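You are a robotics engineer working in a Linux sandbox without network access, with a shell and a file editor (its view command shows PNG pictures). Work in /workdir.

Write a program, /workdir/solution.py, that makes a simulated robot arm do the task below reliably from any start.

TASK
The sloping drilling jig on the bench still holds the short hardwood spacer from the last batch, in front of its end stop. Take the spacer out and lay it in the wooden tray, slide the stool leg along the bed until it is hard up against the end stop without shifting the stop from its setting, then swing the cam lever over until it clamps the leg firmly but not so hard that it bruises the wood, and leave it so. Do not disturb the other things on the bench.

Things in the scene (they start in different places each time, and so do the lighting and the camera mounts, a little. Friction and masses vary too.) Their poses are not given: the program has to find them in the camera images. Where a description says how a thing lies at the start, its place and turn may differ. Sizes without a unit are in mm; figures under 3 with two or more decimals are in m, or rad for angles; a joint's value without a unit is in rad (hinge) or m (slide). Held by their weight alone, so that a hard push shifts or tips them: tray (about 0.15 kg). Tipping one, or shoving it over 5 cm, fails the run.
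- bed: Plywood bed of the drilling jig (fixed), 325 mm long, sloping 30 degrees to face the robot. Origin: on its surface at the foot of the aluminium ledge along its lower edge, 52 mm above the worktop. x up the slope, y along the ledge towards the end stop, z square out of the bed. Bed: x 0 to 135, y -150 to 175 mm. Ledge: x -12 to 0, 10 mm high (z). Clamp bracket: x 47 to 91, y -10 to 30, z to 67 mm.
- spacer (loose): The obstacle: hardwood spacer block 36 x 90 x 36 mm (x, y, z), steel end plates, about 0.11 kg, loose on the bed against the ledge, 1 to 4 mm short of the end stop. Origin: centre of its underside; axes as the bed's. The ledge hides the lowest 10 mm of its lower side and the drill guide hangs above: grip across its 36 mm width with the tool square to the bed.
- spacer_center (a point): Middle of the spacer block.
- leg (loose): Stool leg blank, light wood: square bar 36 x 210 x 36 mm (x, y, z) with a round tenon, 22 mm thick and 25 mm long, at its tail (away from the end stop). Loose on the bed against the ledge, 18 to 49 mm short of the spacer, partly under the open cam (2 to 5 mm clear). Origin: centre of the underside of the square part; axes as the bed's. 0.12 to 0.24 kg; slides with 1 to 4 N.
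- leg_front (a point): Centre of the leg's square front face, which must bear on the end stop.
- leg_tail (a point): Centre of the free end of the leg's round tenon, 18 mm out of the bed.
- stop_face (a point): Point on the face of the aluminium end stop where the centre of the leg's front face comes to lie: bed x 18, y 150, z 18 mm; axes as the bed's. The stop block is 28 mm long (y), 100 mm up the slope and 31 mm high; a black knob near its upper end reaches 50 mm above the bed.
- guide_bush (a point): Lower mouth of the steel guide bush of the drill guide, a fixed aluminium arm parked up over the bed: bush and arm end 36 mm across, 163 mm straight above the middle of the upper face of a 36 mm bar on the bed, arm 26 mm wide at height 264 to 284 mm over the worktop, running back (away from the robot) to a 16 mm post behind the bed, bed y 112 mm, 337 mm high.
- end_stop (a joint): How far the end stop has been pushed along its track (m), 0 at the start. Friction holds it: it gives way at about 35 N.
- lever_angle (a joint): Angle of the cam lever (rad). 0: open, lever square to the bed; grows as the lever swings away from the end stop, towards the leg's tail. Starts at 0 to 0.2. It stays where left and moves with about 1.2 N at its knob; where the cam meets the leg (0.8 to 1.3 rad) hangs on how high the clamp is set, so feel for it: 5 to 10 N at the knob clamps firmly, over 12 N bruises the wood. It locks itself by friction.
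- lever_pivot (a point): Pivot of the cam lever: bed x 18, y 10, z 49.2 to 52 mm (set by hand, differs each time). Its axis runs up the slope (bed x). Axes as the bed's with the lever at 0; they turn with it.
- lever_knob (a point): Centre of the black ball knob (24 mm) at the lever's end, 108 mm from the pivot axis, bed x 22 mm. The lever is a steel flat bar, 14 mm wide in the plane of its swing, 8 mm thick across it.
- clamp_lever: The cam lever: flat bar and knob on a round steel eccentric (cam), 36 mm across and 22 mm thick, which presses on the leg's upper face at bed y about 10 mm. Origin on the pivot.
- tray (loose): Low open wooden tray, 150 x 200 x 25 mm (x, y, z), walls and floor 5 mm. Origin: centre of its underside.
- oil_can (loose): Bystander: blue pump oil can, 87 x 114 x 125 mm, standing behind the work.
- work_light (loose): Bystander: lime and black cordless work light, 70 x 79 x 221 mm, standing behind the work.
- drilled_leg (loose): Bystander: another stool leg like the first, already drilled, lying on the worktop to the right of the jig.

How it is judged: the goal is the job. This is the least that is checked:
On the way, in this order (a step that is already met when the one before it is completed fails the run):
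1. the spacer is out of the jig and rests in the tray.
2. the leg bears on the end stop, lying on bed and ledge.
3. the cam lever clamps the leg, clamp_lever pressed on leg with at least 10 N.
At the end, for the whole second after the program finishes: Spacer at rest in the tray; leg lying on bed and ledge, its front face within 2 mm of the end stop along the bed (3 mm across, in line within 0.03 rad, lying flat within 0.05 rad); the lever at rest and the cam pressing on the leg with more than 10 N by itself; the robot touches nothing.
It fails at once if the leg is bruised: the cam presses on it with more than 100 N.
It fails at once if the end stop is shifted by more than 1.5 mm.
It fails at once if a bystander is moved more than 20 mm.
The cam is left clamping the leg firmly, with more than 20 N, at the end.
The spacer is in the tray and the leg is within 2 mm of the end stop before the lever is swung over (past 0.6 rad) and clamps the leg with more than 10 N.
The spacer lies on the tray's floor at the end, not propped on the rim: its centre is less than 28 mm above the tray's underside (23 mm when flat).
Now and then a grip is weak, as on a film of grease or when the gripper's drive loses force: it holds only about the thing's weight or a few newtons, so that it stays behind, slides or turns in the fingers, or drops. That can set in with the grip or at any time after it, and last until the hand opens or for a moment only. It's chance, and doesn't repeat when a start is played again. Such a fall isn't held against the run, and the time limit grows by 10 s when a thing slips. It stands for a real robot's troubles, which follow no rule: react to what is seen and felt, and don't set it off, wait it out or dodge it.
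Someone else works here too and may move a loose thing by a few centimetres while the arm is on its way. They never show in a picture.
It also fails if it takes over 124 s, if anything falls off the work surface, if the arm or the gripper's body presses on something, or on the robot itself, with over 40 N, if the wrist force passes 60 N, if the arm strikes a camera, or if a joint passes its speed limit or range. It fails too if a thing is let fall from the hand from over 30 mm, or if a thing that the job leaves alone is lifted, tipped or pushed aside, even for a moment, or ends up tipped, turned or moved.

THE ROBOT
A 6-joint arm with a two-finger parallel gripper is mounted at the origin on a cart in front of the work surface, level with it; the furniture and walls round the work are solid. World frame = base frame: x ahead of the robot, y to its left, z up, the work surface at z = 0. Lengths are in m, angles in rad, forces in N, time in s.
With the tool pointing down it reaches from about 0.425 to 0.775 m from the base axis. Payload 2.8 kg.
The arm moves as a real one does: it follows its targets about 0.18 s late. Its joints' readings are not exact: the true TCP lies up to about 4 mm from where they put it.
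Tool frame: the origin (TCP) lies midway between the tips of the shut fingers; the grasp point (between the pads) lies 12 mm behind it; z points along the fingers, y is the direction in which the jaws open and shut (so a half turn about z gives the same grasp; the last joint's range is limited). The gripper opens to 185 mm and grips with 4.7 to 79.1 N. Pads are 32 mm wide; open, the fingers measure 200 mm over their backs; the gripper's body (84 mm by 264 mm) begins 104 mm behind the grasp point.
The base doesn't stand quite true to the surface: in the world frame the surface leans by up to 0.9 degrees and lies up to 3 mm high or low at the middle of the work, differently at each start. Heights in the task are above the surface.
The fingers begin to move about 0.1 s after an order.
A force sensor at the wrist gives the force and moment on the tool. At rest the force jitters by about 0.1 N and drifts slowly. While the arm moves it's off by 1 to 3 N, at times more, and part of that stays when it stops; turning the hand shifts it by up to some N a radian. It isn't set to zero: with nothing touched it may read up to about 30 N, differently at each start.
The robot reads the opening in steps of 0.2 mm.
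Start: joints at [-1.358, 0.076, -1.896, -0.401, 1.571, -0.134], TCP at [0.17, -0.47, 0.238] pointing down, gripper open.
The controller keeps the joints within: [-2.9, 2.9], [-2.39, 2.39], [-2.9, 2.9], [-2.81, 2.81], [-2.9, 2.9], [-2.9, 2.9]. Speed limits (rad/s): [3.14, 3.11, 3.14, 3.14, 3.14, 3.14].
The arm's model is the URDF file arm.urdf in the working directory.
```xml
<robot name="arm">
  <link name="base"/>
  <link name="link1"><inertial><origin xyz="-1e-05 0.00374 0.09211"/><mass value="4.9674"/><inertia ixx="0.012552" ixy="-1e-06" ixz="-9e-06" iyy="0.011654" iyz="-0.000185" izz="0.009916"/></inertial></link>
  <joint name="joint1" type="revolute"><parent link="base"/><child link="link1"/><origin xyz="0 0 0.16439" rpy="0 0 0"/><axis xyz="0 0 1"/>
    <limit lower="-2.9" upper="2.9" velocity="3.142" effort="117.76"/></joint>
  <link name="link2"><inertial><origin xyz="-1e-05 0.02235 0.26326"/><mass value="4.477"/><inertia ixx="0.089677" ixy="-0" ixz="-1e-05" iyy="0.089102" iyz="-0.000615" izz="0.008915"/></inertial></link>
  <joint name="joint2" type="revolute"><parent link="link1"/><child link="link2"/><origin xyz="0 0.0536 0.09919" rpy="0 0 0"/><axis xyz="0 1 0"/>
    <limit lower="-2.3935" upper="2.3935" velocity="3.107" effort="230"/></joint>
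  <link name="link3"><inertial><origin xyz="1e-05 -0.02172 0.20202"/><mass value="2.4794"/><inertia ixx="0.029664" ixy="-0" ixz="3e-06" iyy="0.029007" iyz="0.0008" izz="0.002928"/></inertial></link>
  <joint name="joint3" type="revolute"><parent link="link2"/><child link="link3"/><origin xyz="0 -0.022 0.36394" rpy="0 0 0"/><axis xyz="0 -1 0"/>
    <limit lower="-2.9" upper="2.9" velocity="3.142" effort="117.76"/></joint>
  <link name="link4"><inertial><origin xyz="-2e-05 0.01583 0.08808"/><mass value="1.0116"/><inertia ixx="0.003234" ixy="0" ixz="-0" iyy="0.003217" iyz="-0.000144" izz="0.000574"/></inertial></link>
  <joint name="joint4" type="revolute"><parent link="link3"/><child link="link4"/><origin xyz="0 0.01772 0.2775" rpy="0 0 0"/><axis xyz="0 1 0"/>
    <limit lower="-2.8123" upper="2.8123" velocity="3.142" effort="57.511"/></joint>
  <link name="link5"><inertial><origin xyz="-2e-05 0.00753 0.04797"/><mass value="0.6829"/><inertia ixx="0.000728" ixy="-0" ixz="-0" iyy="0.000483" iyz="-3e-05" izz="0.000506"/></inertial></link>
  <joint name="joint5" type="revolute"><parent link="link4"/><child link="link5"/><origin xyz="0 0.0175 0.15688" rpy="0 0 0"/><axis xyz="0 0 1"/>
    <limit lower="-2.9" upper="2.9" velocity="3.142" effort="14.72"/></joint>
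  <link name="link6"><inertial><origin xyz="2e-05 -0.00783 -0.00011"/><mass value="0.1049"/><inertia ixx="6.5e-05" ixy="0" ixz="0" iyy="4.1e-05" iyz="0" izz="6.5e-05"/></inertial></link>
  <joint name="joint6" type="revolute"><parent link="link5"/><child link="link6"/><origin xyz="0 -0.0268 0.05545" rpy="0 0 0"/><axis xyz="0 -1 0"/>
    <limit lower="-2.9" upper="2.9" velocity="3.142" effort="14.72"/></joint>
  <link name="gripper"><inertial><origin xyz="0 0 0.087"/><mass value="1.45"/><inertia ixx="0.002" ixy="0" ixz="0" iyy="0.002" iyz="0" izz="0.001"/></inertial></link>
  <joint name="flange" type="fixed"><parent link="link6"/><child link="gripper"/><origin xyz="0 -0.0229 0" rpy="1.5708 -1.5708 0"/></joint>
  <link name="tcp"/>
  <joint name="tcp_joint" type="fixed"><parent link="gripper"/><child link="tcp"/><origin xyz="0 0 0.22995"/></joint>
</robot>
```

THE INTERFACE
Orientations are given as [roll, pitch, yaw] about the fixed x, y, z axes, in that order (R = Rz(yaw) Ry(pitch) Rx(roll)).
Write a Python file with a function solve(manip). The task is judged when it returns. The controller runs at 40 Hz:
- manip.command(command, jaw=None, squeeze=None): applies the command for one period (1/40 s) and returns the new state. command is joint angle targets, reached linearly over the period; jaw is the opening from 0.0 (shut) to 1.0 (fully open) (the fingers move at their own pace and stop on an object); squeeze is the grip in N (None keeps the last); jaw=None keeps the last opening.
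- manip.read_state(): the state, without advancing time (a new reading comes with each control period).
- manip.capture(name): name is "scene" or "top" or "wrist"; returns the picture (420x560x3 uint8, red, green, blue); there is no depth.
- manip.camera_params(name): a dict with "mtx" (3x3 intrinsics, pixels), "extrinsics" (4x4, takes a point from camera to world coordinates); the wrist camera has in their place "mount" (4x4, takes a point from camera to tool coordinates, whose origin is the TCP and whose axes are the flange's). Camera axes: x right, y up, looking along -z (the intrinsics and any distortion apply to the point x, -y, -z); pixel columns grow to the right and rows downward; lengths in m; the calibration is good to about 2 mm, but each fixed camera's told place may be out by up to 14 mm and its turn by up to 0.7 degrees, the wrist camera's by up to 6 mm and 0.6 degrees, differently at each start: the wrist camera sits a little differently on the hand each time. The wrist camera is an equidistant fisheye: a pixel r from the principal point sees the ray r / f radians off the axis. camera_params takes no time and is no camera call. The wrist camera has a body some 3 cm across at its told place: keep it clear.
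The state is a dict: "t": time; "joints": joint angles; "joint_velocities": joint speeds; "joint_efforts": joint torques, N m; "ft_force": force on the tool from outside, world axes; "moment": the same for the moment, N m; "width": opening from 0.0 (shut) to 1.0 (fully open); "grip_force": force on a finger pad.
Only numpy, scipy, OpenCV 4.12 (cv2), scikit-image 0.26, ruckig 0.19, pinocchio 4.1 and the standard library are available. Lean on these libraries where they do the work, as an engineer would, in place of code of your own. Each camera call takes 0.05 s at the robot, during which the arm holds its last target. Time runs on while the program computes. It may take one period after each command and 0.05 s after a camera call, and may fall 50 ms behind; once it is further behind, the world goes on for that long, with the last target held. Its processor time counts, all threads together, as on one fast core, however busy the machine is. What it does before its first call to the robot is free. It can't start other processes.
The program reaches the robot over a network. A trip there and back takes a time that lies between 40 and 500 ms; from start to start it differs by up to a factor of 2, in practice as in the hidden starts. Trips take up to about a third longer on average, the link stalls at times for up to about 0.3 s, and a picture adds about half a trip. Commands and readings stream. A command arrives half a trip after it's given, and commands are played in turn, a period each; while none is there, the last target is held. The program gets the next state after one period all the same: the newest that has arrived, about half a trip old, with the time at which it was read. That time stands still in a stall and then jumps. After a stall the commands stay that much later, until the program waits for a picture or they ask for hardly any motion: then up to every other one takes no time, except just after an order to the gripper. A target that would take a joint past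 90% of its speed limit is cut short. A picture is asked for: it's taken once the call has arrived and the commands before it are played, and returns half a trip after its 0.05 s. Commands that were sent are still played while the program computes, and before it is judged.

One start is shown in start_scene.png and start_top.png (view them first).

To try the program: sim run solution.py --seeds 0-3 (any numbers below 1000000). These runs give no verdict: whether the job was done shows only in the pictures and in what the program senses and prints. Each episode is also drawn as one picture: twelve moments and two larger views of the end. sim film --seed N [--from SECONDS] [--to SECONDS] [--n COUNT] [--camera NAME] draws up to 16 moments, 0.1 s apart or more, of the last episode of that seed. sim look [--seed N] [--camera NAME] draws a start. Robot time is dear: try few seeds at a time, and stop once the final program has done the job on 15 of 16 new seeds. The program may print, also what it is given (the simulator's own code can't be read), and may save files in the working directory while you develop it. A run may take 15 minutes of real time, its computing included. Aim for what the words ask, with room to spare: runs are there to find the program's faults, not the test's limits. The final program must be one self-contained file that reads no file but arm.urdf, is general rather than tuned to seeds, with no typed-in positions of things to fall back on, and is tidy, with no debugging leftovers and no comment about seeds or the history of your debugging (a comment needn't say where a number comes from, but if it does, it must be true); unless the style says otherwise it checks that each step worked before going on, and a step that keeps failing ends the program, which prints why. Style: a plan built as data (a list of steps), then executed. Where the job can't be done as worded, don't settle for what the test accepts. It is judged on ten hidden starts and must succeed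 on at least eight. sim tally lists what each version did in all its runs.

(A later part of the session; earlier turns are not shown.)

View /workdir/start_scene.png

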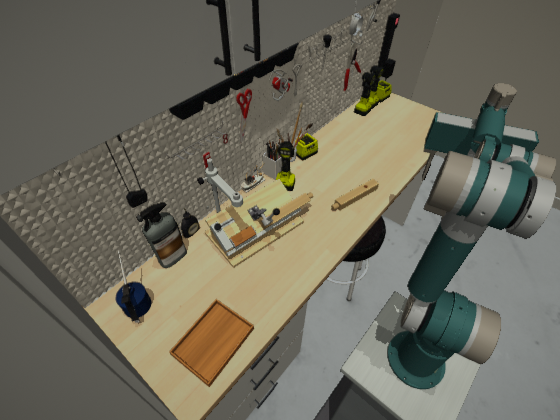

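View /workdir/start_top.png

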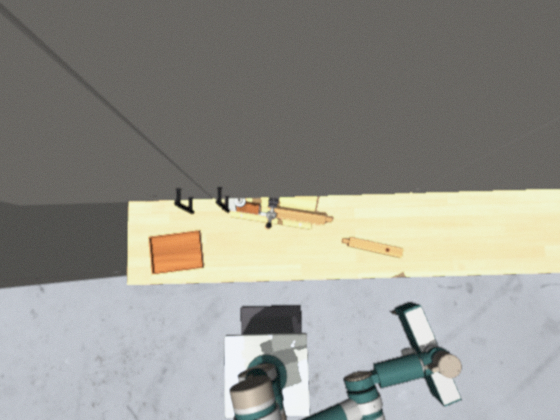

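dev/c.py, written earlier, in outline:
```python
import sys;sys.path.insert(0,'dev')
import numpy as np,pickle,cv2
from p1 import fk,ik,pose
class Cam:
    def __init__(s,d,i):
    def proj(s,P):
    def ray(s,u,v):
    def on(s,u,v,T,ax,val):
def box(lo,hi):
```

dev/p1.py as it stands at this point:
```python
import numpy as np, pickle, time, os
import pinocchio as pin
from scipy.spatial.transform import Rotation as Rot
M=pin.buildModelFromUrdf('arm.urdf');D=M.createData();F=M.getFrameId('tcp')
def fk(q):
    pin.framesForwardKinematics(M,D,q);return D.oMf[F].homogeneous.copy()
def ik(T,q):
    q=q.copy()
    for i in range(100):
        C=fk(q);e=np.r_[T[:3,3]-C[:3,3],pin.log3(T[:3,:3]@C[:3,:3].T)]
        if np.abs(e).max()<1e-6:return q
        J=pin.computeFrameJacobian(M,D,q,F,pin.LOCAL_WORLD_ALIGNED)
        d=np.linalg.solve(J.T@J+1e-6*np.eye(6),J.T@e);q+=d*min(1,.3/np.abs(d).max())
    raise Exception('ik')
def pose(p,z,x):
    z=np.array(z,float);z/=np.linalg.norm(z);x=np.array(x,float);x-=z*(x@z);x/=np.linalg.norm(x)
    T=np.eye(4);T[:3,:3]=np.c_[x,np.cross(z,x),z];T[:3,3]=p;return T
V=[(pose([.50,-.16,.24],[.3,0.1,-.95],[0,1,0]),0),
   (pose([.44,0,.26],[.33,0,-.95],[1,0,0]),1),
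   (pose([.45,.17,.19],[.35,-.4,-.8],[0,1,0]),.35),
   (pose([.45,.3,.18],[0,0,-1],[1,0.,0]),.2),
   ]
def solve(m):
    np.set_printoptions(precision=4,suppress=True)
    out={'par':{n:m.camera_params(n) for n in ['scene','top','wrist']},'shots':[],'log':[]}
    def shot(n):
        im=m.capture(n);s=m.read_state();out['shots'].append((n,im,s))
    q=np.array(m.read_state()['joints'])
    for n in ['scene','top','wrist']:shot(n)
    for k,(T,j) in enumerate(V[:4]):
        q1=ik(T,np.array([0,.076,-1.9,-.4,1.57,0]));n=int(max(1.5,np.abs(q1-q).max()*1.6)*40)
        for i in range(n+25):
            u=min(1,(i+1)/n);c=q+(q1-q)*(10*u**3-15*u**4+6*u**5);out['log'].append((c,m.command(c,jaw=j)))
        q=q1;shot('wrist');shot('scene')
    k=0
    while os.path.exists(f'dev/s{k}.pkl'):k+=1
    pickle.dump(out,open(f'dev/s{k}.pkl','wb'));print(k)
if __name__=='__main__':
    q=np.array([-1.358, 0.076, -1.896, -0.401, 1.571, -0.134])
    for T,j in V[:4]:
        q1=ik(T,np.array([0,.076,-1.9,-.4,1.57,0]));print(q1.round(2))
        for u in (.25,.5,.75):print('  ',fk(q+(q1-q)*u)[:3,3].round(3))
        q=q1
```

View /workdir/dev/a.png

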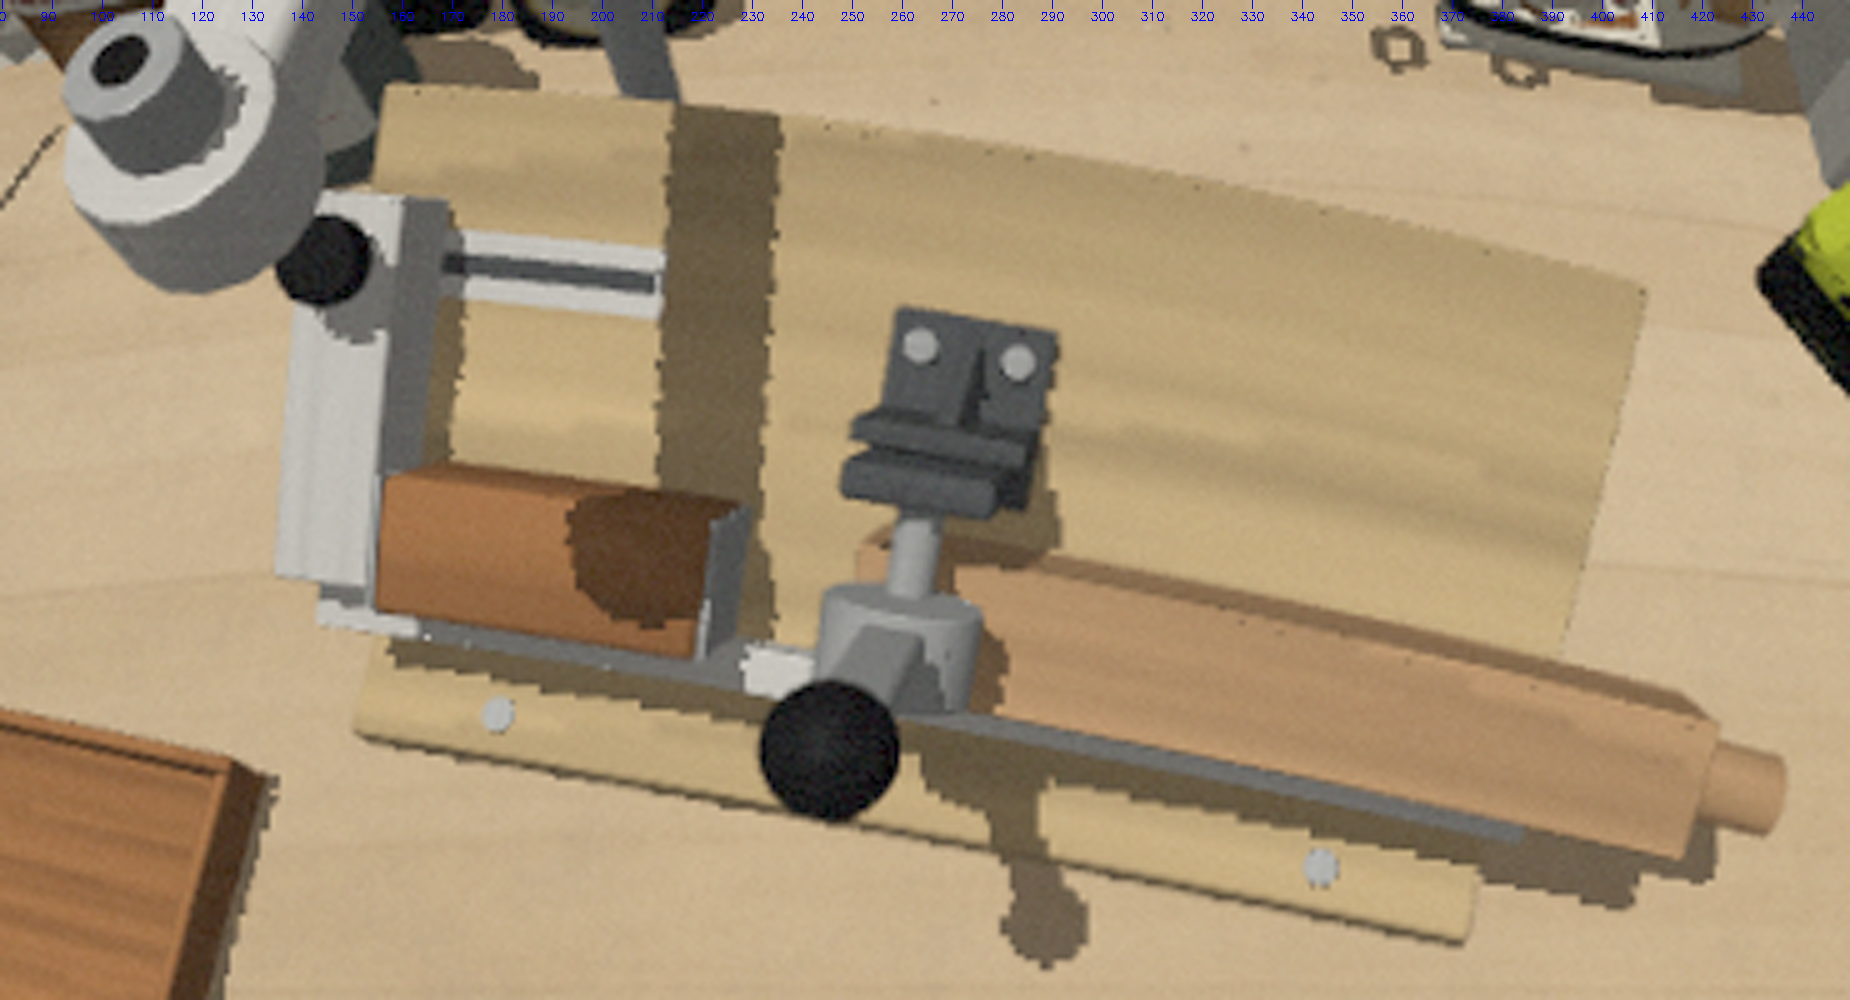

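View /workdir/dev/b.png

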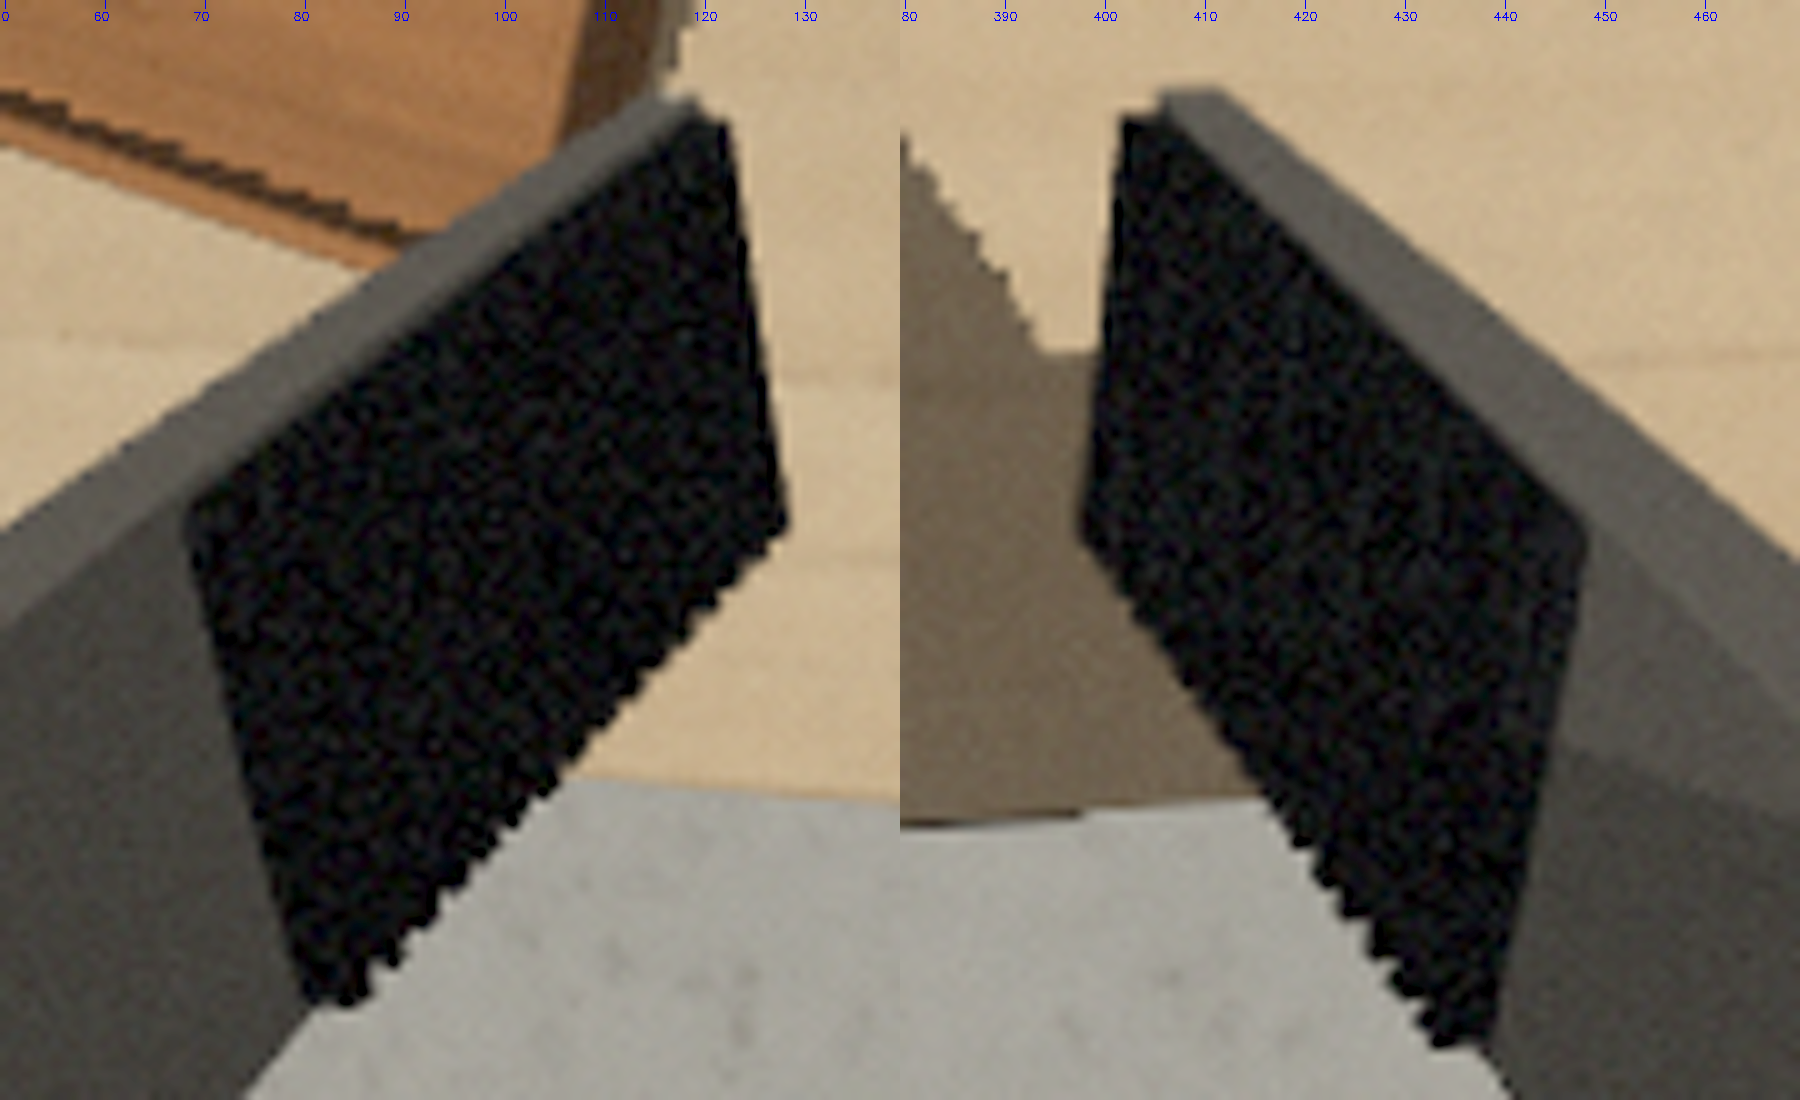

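```bash
cd /workdir; cat > dev/g3.py <<'E'
from c import *
from scipy.optimize import least_squares
from scipy.spatial.transform import Rotation as R
d=pickle.load(open('dev/s0.pkl','rb'))
def se(x):
    T=np.eye(4);T[:3,:3]=R.from_rotvec(x[3:6]).as_matrix();T[:3,3]=x[:3];return T
m0=d['par']['wrist']['mount'].copy()
def fr(x):
    d['par']['wrist']['mount']=m0.copy();d['par']['wrist']['mount'][:3,3]+=x[:3]/1e3
    d['par']['wrist']['mount'][:3,:3]=R.from_rotvec(x[3:6]/1e3).as_matrix()@m0[:3,:3]
    c=Cam(d,5);h,L=x[6:8]
    P=np.array([[h,-92.5,0],[-h,-92.5,0],[h,92.5,0],[-h,92.5,0],[-h,-92.5,-L],[-h,92.5,-L],[h,-92.5-x[8],-L],[h,92.5+x[8],-L]])/1e3
    U=np.array([[728,122],[790,532],[1121,116],[1078,536],[362,1008],[1435,1050],[182,512],[1590,525]])/10-.5+[50,220]
    U[[2,3,5,7],0]+=240
    return np.r_[(c.proj(P@c.tool[:3,:3].T+c.tool[:3,3])-U).ravel()/.4,x[3:6]/6]
r=least_squares(fr,[0,0,0,0,0,0,15,60,2]);print(r.x,r.fun);fr(r.x)
c=Cam(d,5)
P=np.array([[135,175,0],[135,-150,0],[100,150,31],[0,150,31],[0,178,31],[-12,-150,10],[91,30,6],[91,-10,6],[0,58,36]])/1e3
U=np.array([[385,85],[1647,288],[403,197],[366,585],[276,574],[1523,842],[898,307],[1058,332],[705,658]])/5-.5+[80,0]
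B=se(np.r_[0,0,0,0,-np.pi/6,0])
def f(x):
    T=se(x)@B;return np.r_[(c.proj(P@T[:3,:3].T+T[:3,3])-U).ravel(),x[3:5]/.01]
r=least_squares(f,[.58,0,.052,0,0,-.2]);print(r.x,r.fun);T=se(r.x)@B
E=box([0,-150,-12],[135,175,0])+box([-12,-150,-12],[0,175,10])+box([0,150,0],[100,178,31])+box([0,58,0],[36,148,36])+box([47,-10,0],[91,30,6])+box([47,-10,0],[63,30,67])
for nm,u,z in [('track',(465,230),0),('track',(665,252),0),('track',(660,320),0),('tail',(1720,722),36),('tail',(1682,860),36),('front',(857,543),36),('br',(843,458),67),('br',(997,480),67),('br',(993,518),67),('br',(840,497),67),('knob',(829,751),158),('sk',(322,260),50)]:
    print(nm,c.on(u[0]/5+79.5,u[1]/5-.5,T,2,z))
G=se(r.x);G[2,3]-=.052
for u in [(355,730),(1465,938),(497,714),(1320,868)]:print(c.on(u[0]/5+79.5,u[1]/5-.5,G,2,12))
cv2.imwrite('dev/a.png',draw(c,T,E,(80,0,450,200),5))
cv2.imwrite('dev/b.png',np.hstack([draw(Cam(d,3),T,E,(220,0,420,240),4),draw(Cam(d,7),T,E,(260,100,480,340),4),draw(Cam(d,9),T,E,(370,0,560,240),4)]))
E
python dev/g3.py
```

View /workdir/dev/a.png

View /workdir/dev/b.png

```text
[ 4.4327 -2.5027  3.4516 -8.1284  0.5511  5.2846 14.9961 64.4451  3.3858] [ 0.0597  0.4342  0.517  -0.3615  0.7471  0.0022  0.1002 -0.1218 -0.7991
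  0.6343 -0.936  -0.2636  0.2786 -0.5728  0.2112  0.2378 -1.3547  0.0918
  0.8808]
[ 0.5833  0.0001  0.0507  0.0035  0.0053 -0.2115] [ 1.3034 -2.3454  0.7154 -0.4399  1.0135  1.6998  0.4524  2.0942 -0.2508
  1.4841 -1.6999  0.5349 -0.3961 -1.6861 -0.0986 -1.0612 -0.7667 -0.3918
  0.3534  0.5301]
track [ 94.311 147.164   0.   ]
track [94.2167 91.5981  0.    ]
track [76.5861 90.2165  0.    ]
tail [  37.1524 -184.7245   36.    ]
tail [   1.3894 -185.8731   36.    ]
front [33.8881 24.502  36.    ]
br [57.2865 25.3764 67.    ]
br [58.4747 -7.9507 67.    ]
br [50.2233 -8.5748 67.    ]
br [48.7692 24.6641 67.    ]
knob [ 19.9194   3.6534 158.    ]
sk [ 85.5784 162.2287  50.    ]
[-38.3223 173.721   12.    ]
[ -34.0862 -150.7696   12.    ]
[-26.274  131.1087  12.    ]
[ -23.5834 -106.6801   12.    ]
```

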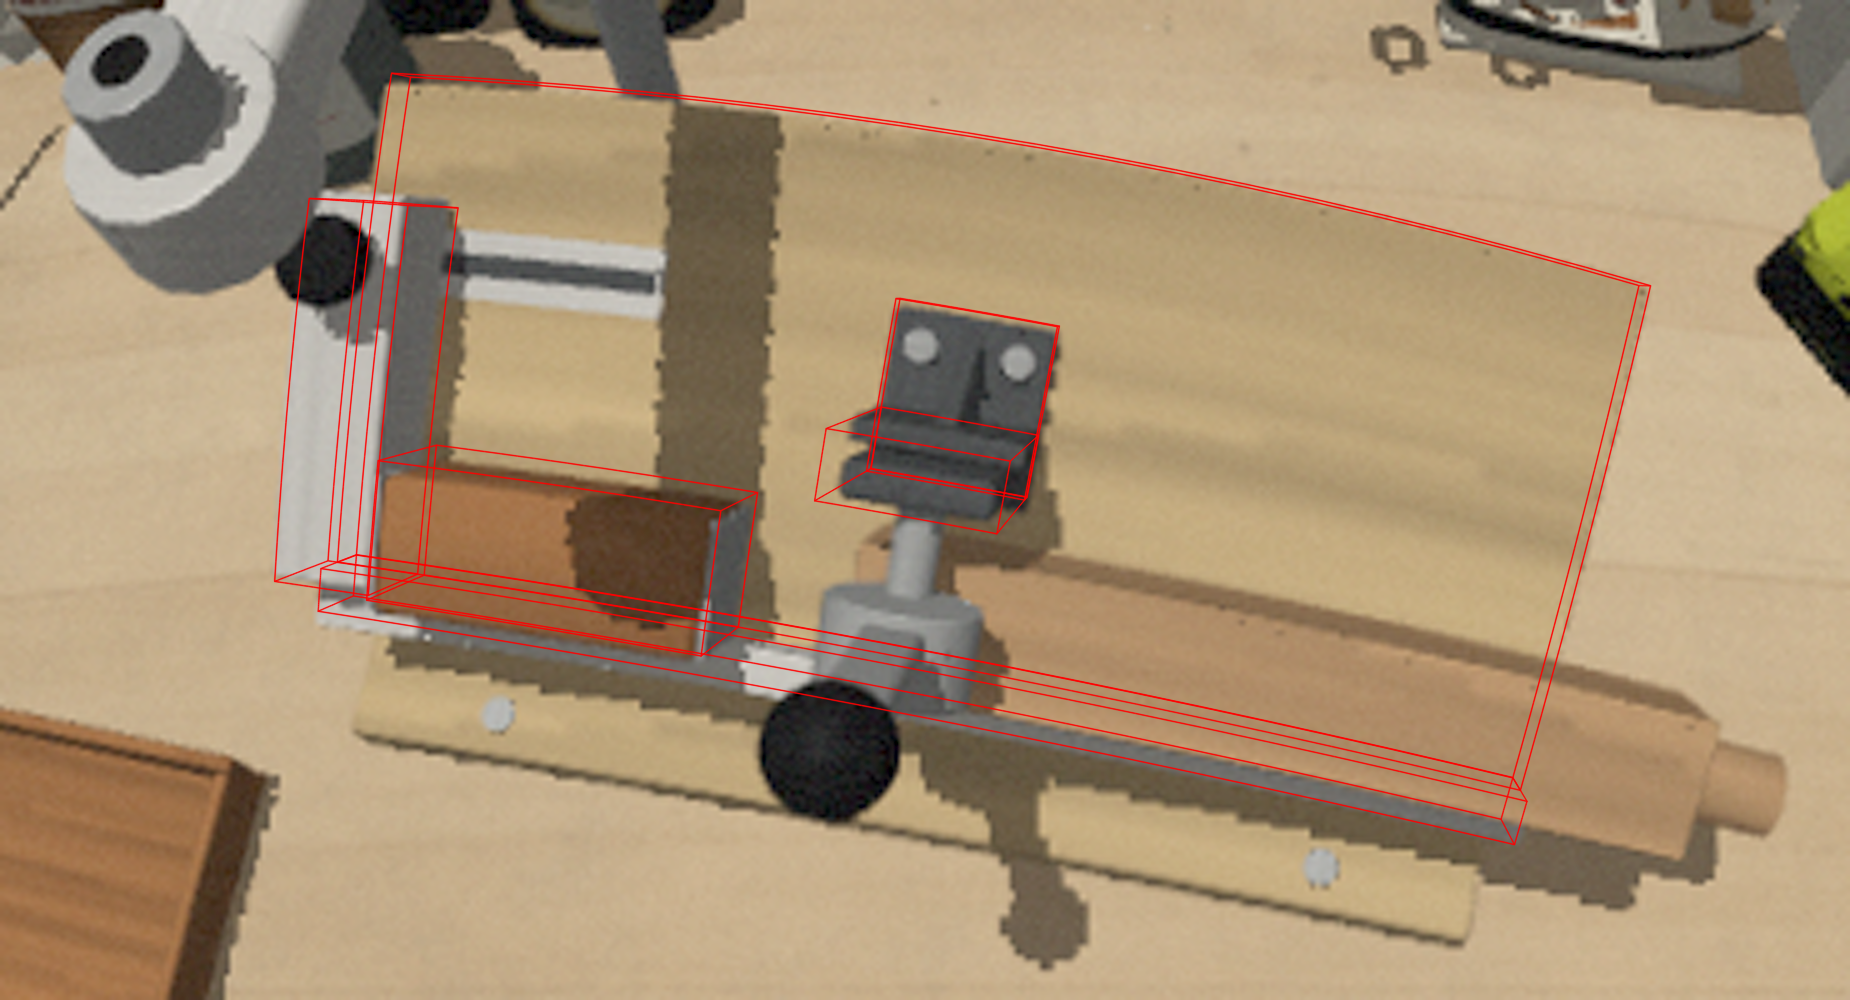

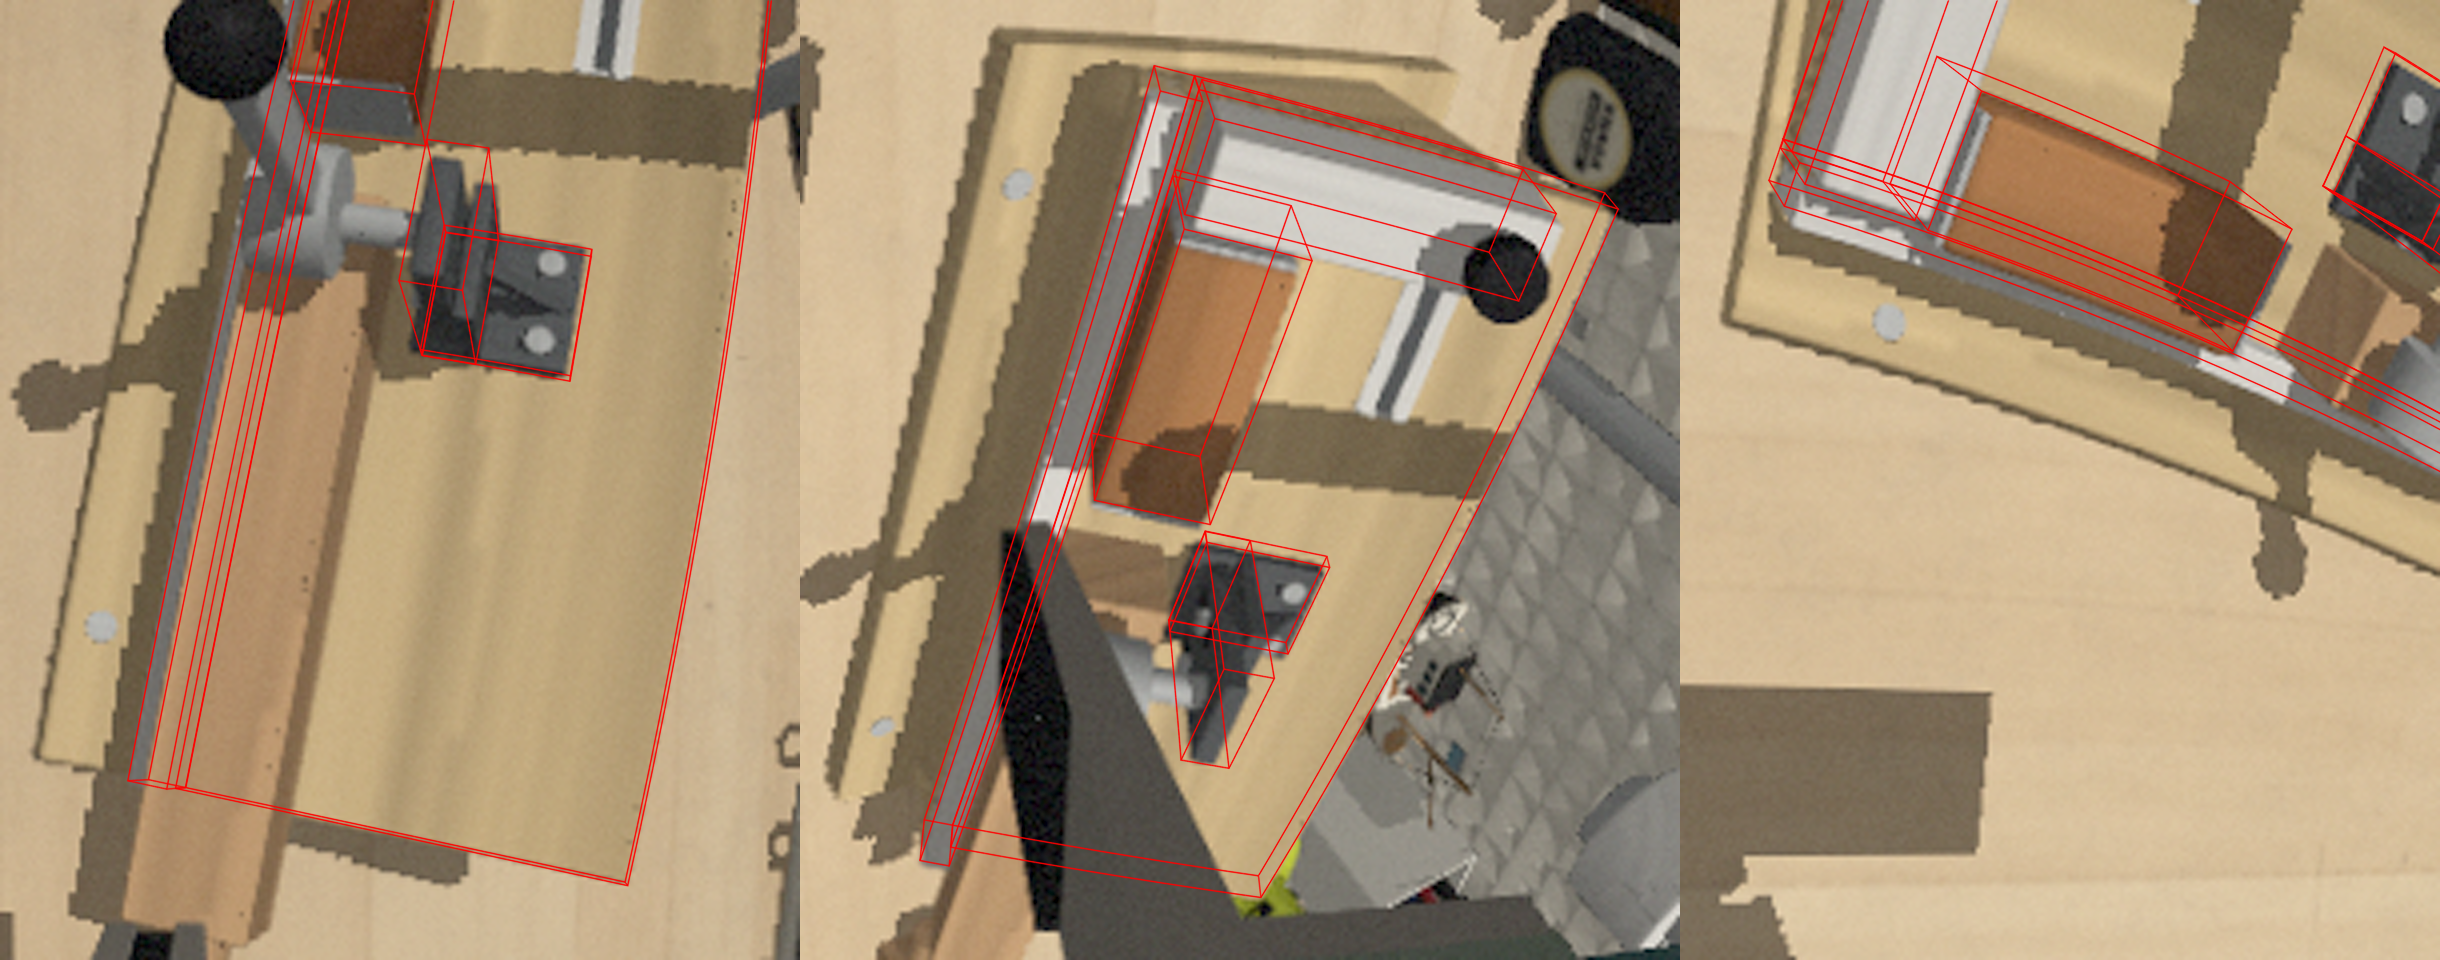

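```bash
cd /workdir; python - <<'E'
s=open('dev/p1.py').read()
a=s.index('V=[');b=s.index('def solve')
s=s[:a]+'''V=[(pose([.43,.07,.31],[.26,0,-.966],[1,0,0]),1)]
'''+s[b:]
s=s.replace("for n in ['scene','top','wrist']:shot(n)","shot('wrist')").replace(";shot('scene')","").replace("*1.6)","*1.4)")
open('dev/p2.py','w').write(s)
E
python dev/p2.py; sim run dev/p2.py --seeds 1-6 | grep -v peaks; python - <<'E'
import pickle,cv2,numpy as np
A=[];B=[];C=[]
for k in range(1,7):
    d=pickle.load(open(f'dev/s{k}.pkl','rb'));im=d['shots'][1][1];print(d['par']['wrist']['mtx'][[0,0,1],[0,2,2]],d['par']['wrist']['mount'][:3,3],d['shots'][0][2]['t'])
    f=np.log(im+8.);A.append(im[:,:,::-1]);B.append(np.clip((f[...,0]-f[...,2])*150+50,0,255).astype(np.uint8));C.append(np.clip((f[...,0]-f[...,1])*300+50,0,255).astype(np.uint8))
for n,L in zip('abc',(A,B,C)):cv2.imwrite(f'dev/{n}.png',np.vstack([np.hstack(L[:3])[:340],np.hstack(L[3:])[:340]]))
cv2.imwrite('dev/b.png',np.vstack([cv2.imread('dev/b.png'),cv2.imread('dev/c.png')]))
E
```

View /workdir/dev/a.png

View /workdir/dev/b.png

```text
[ 0.01 -0.31 -2.19 -0.58  1.57  0.01]
   [ 0.31  -0.373  0.26 ]
   [ 0.404 -0.238  0.279]
   [ 0.445 -0.084  0.295]
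seed 1: ran (4.69 s)
  printed:
    1
seed 2: ran (4.98 s)
  printed:
    4
seed 3: ran (5.17 s)
  printed:
    2
seed 4: ran (4.79 s)
  printed:
    3
seed 5: ran (5.19 s)
  printed:
    5
seed 6: ran (5.14 s)
  printed:
    6
seed 1 drawn, picture: /workdir/pics/film_8_1.png
seed 2 drawn, picture: /workdir/pics/film_8_2.png
seed 3 drawn, picture: /workdir/pics/film_8_3.png
seed 4 drawn, picture: /workdir/pics/film_8_4.png
seed 5 drawn, picture: /workdir/pics/film_8_5.png
seed 6 drawn, picture: /workdir/pics/film_8_6.png
6 run
[349.68856841 285.25298223 205.77374132] [ 0.08050174  0.01821006 -0.21015058] 0.2917
[349.68856841 285.25298223 205.77374132] [ 0.08050152  0.01821123 -0.21015029] 0.475
[349.68856841 285.25298223 205.77374132] [ 0.08050183  0.01820844 -0.21015034] 0.3583
[349.68856841 285.25298223 205.77374132] [ 0.08050184  0.0182161  -0.21015279] 0.3667
[349.68856841 285.25298223 205.77374132] [ 0.08050184  0.01821551 -0.21015262] 0.5167
[349.68856841 285.25298223 205.77374132] [ 0.0805016   0.0182101  -0.21015014] 0.4167
```

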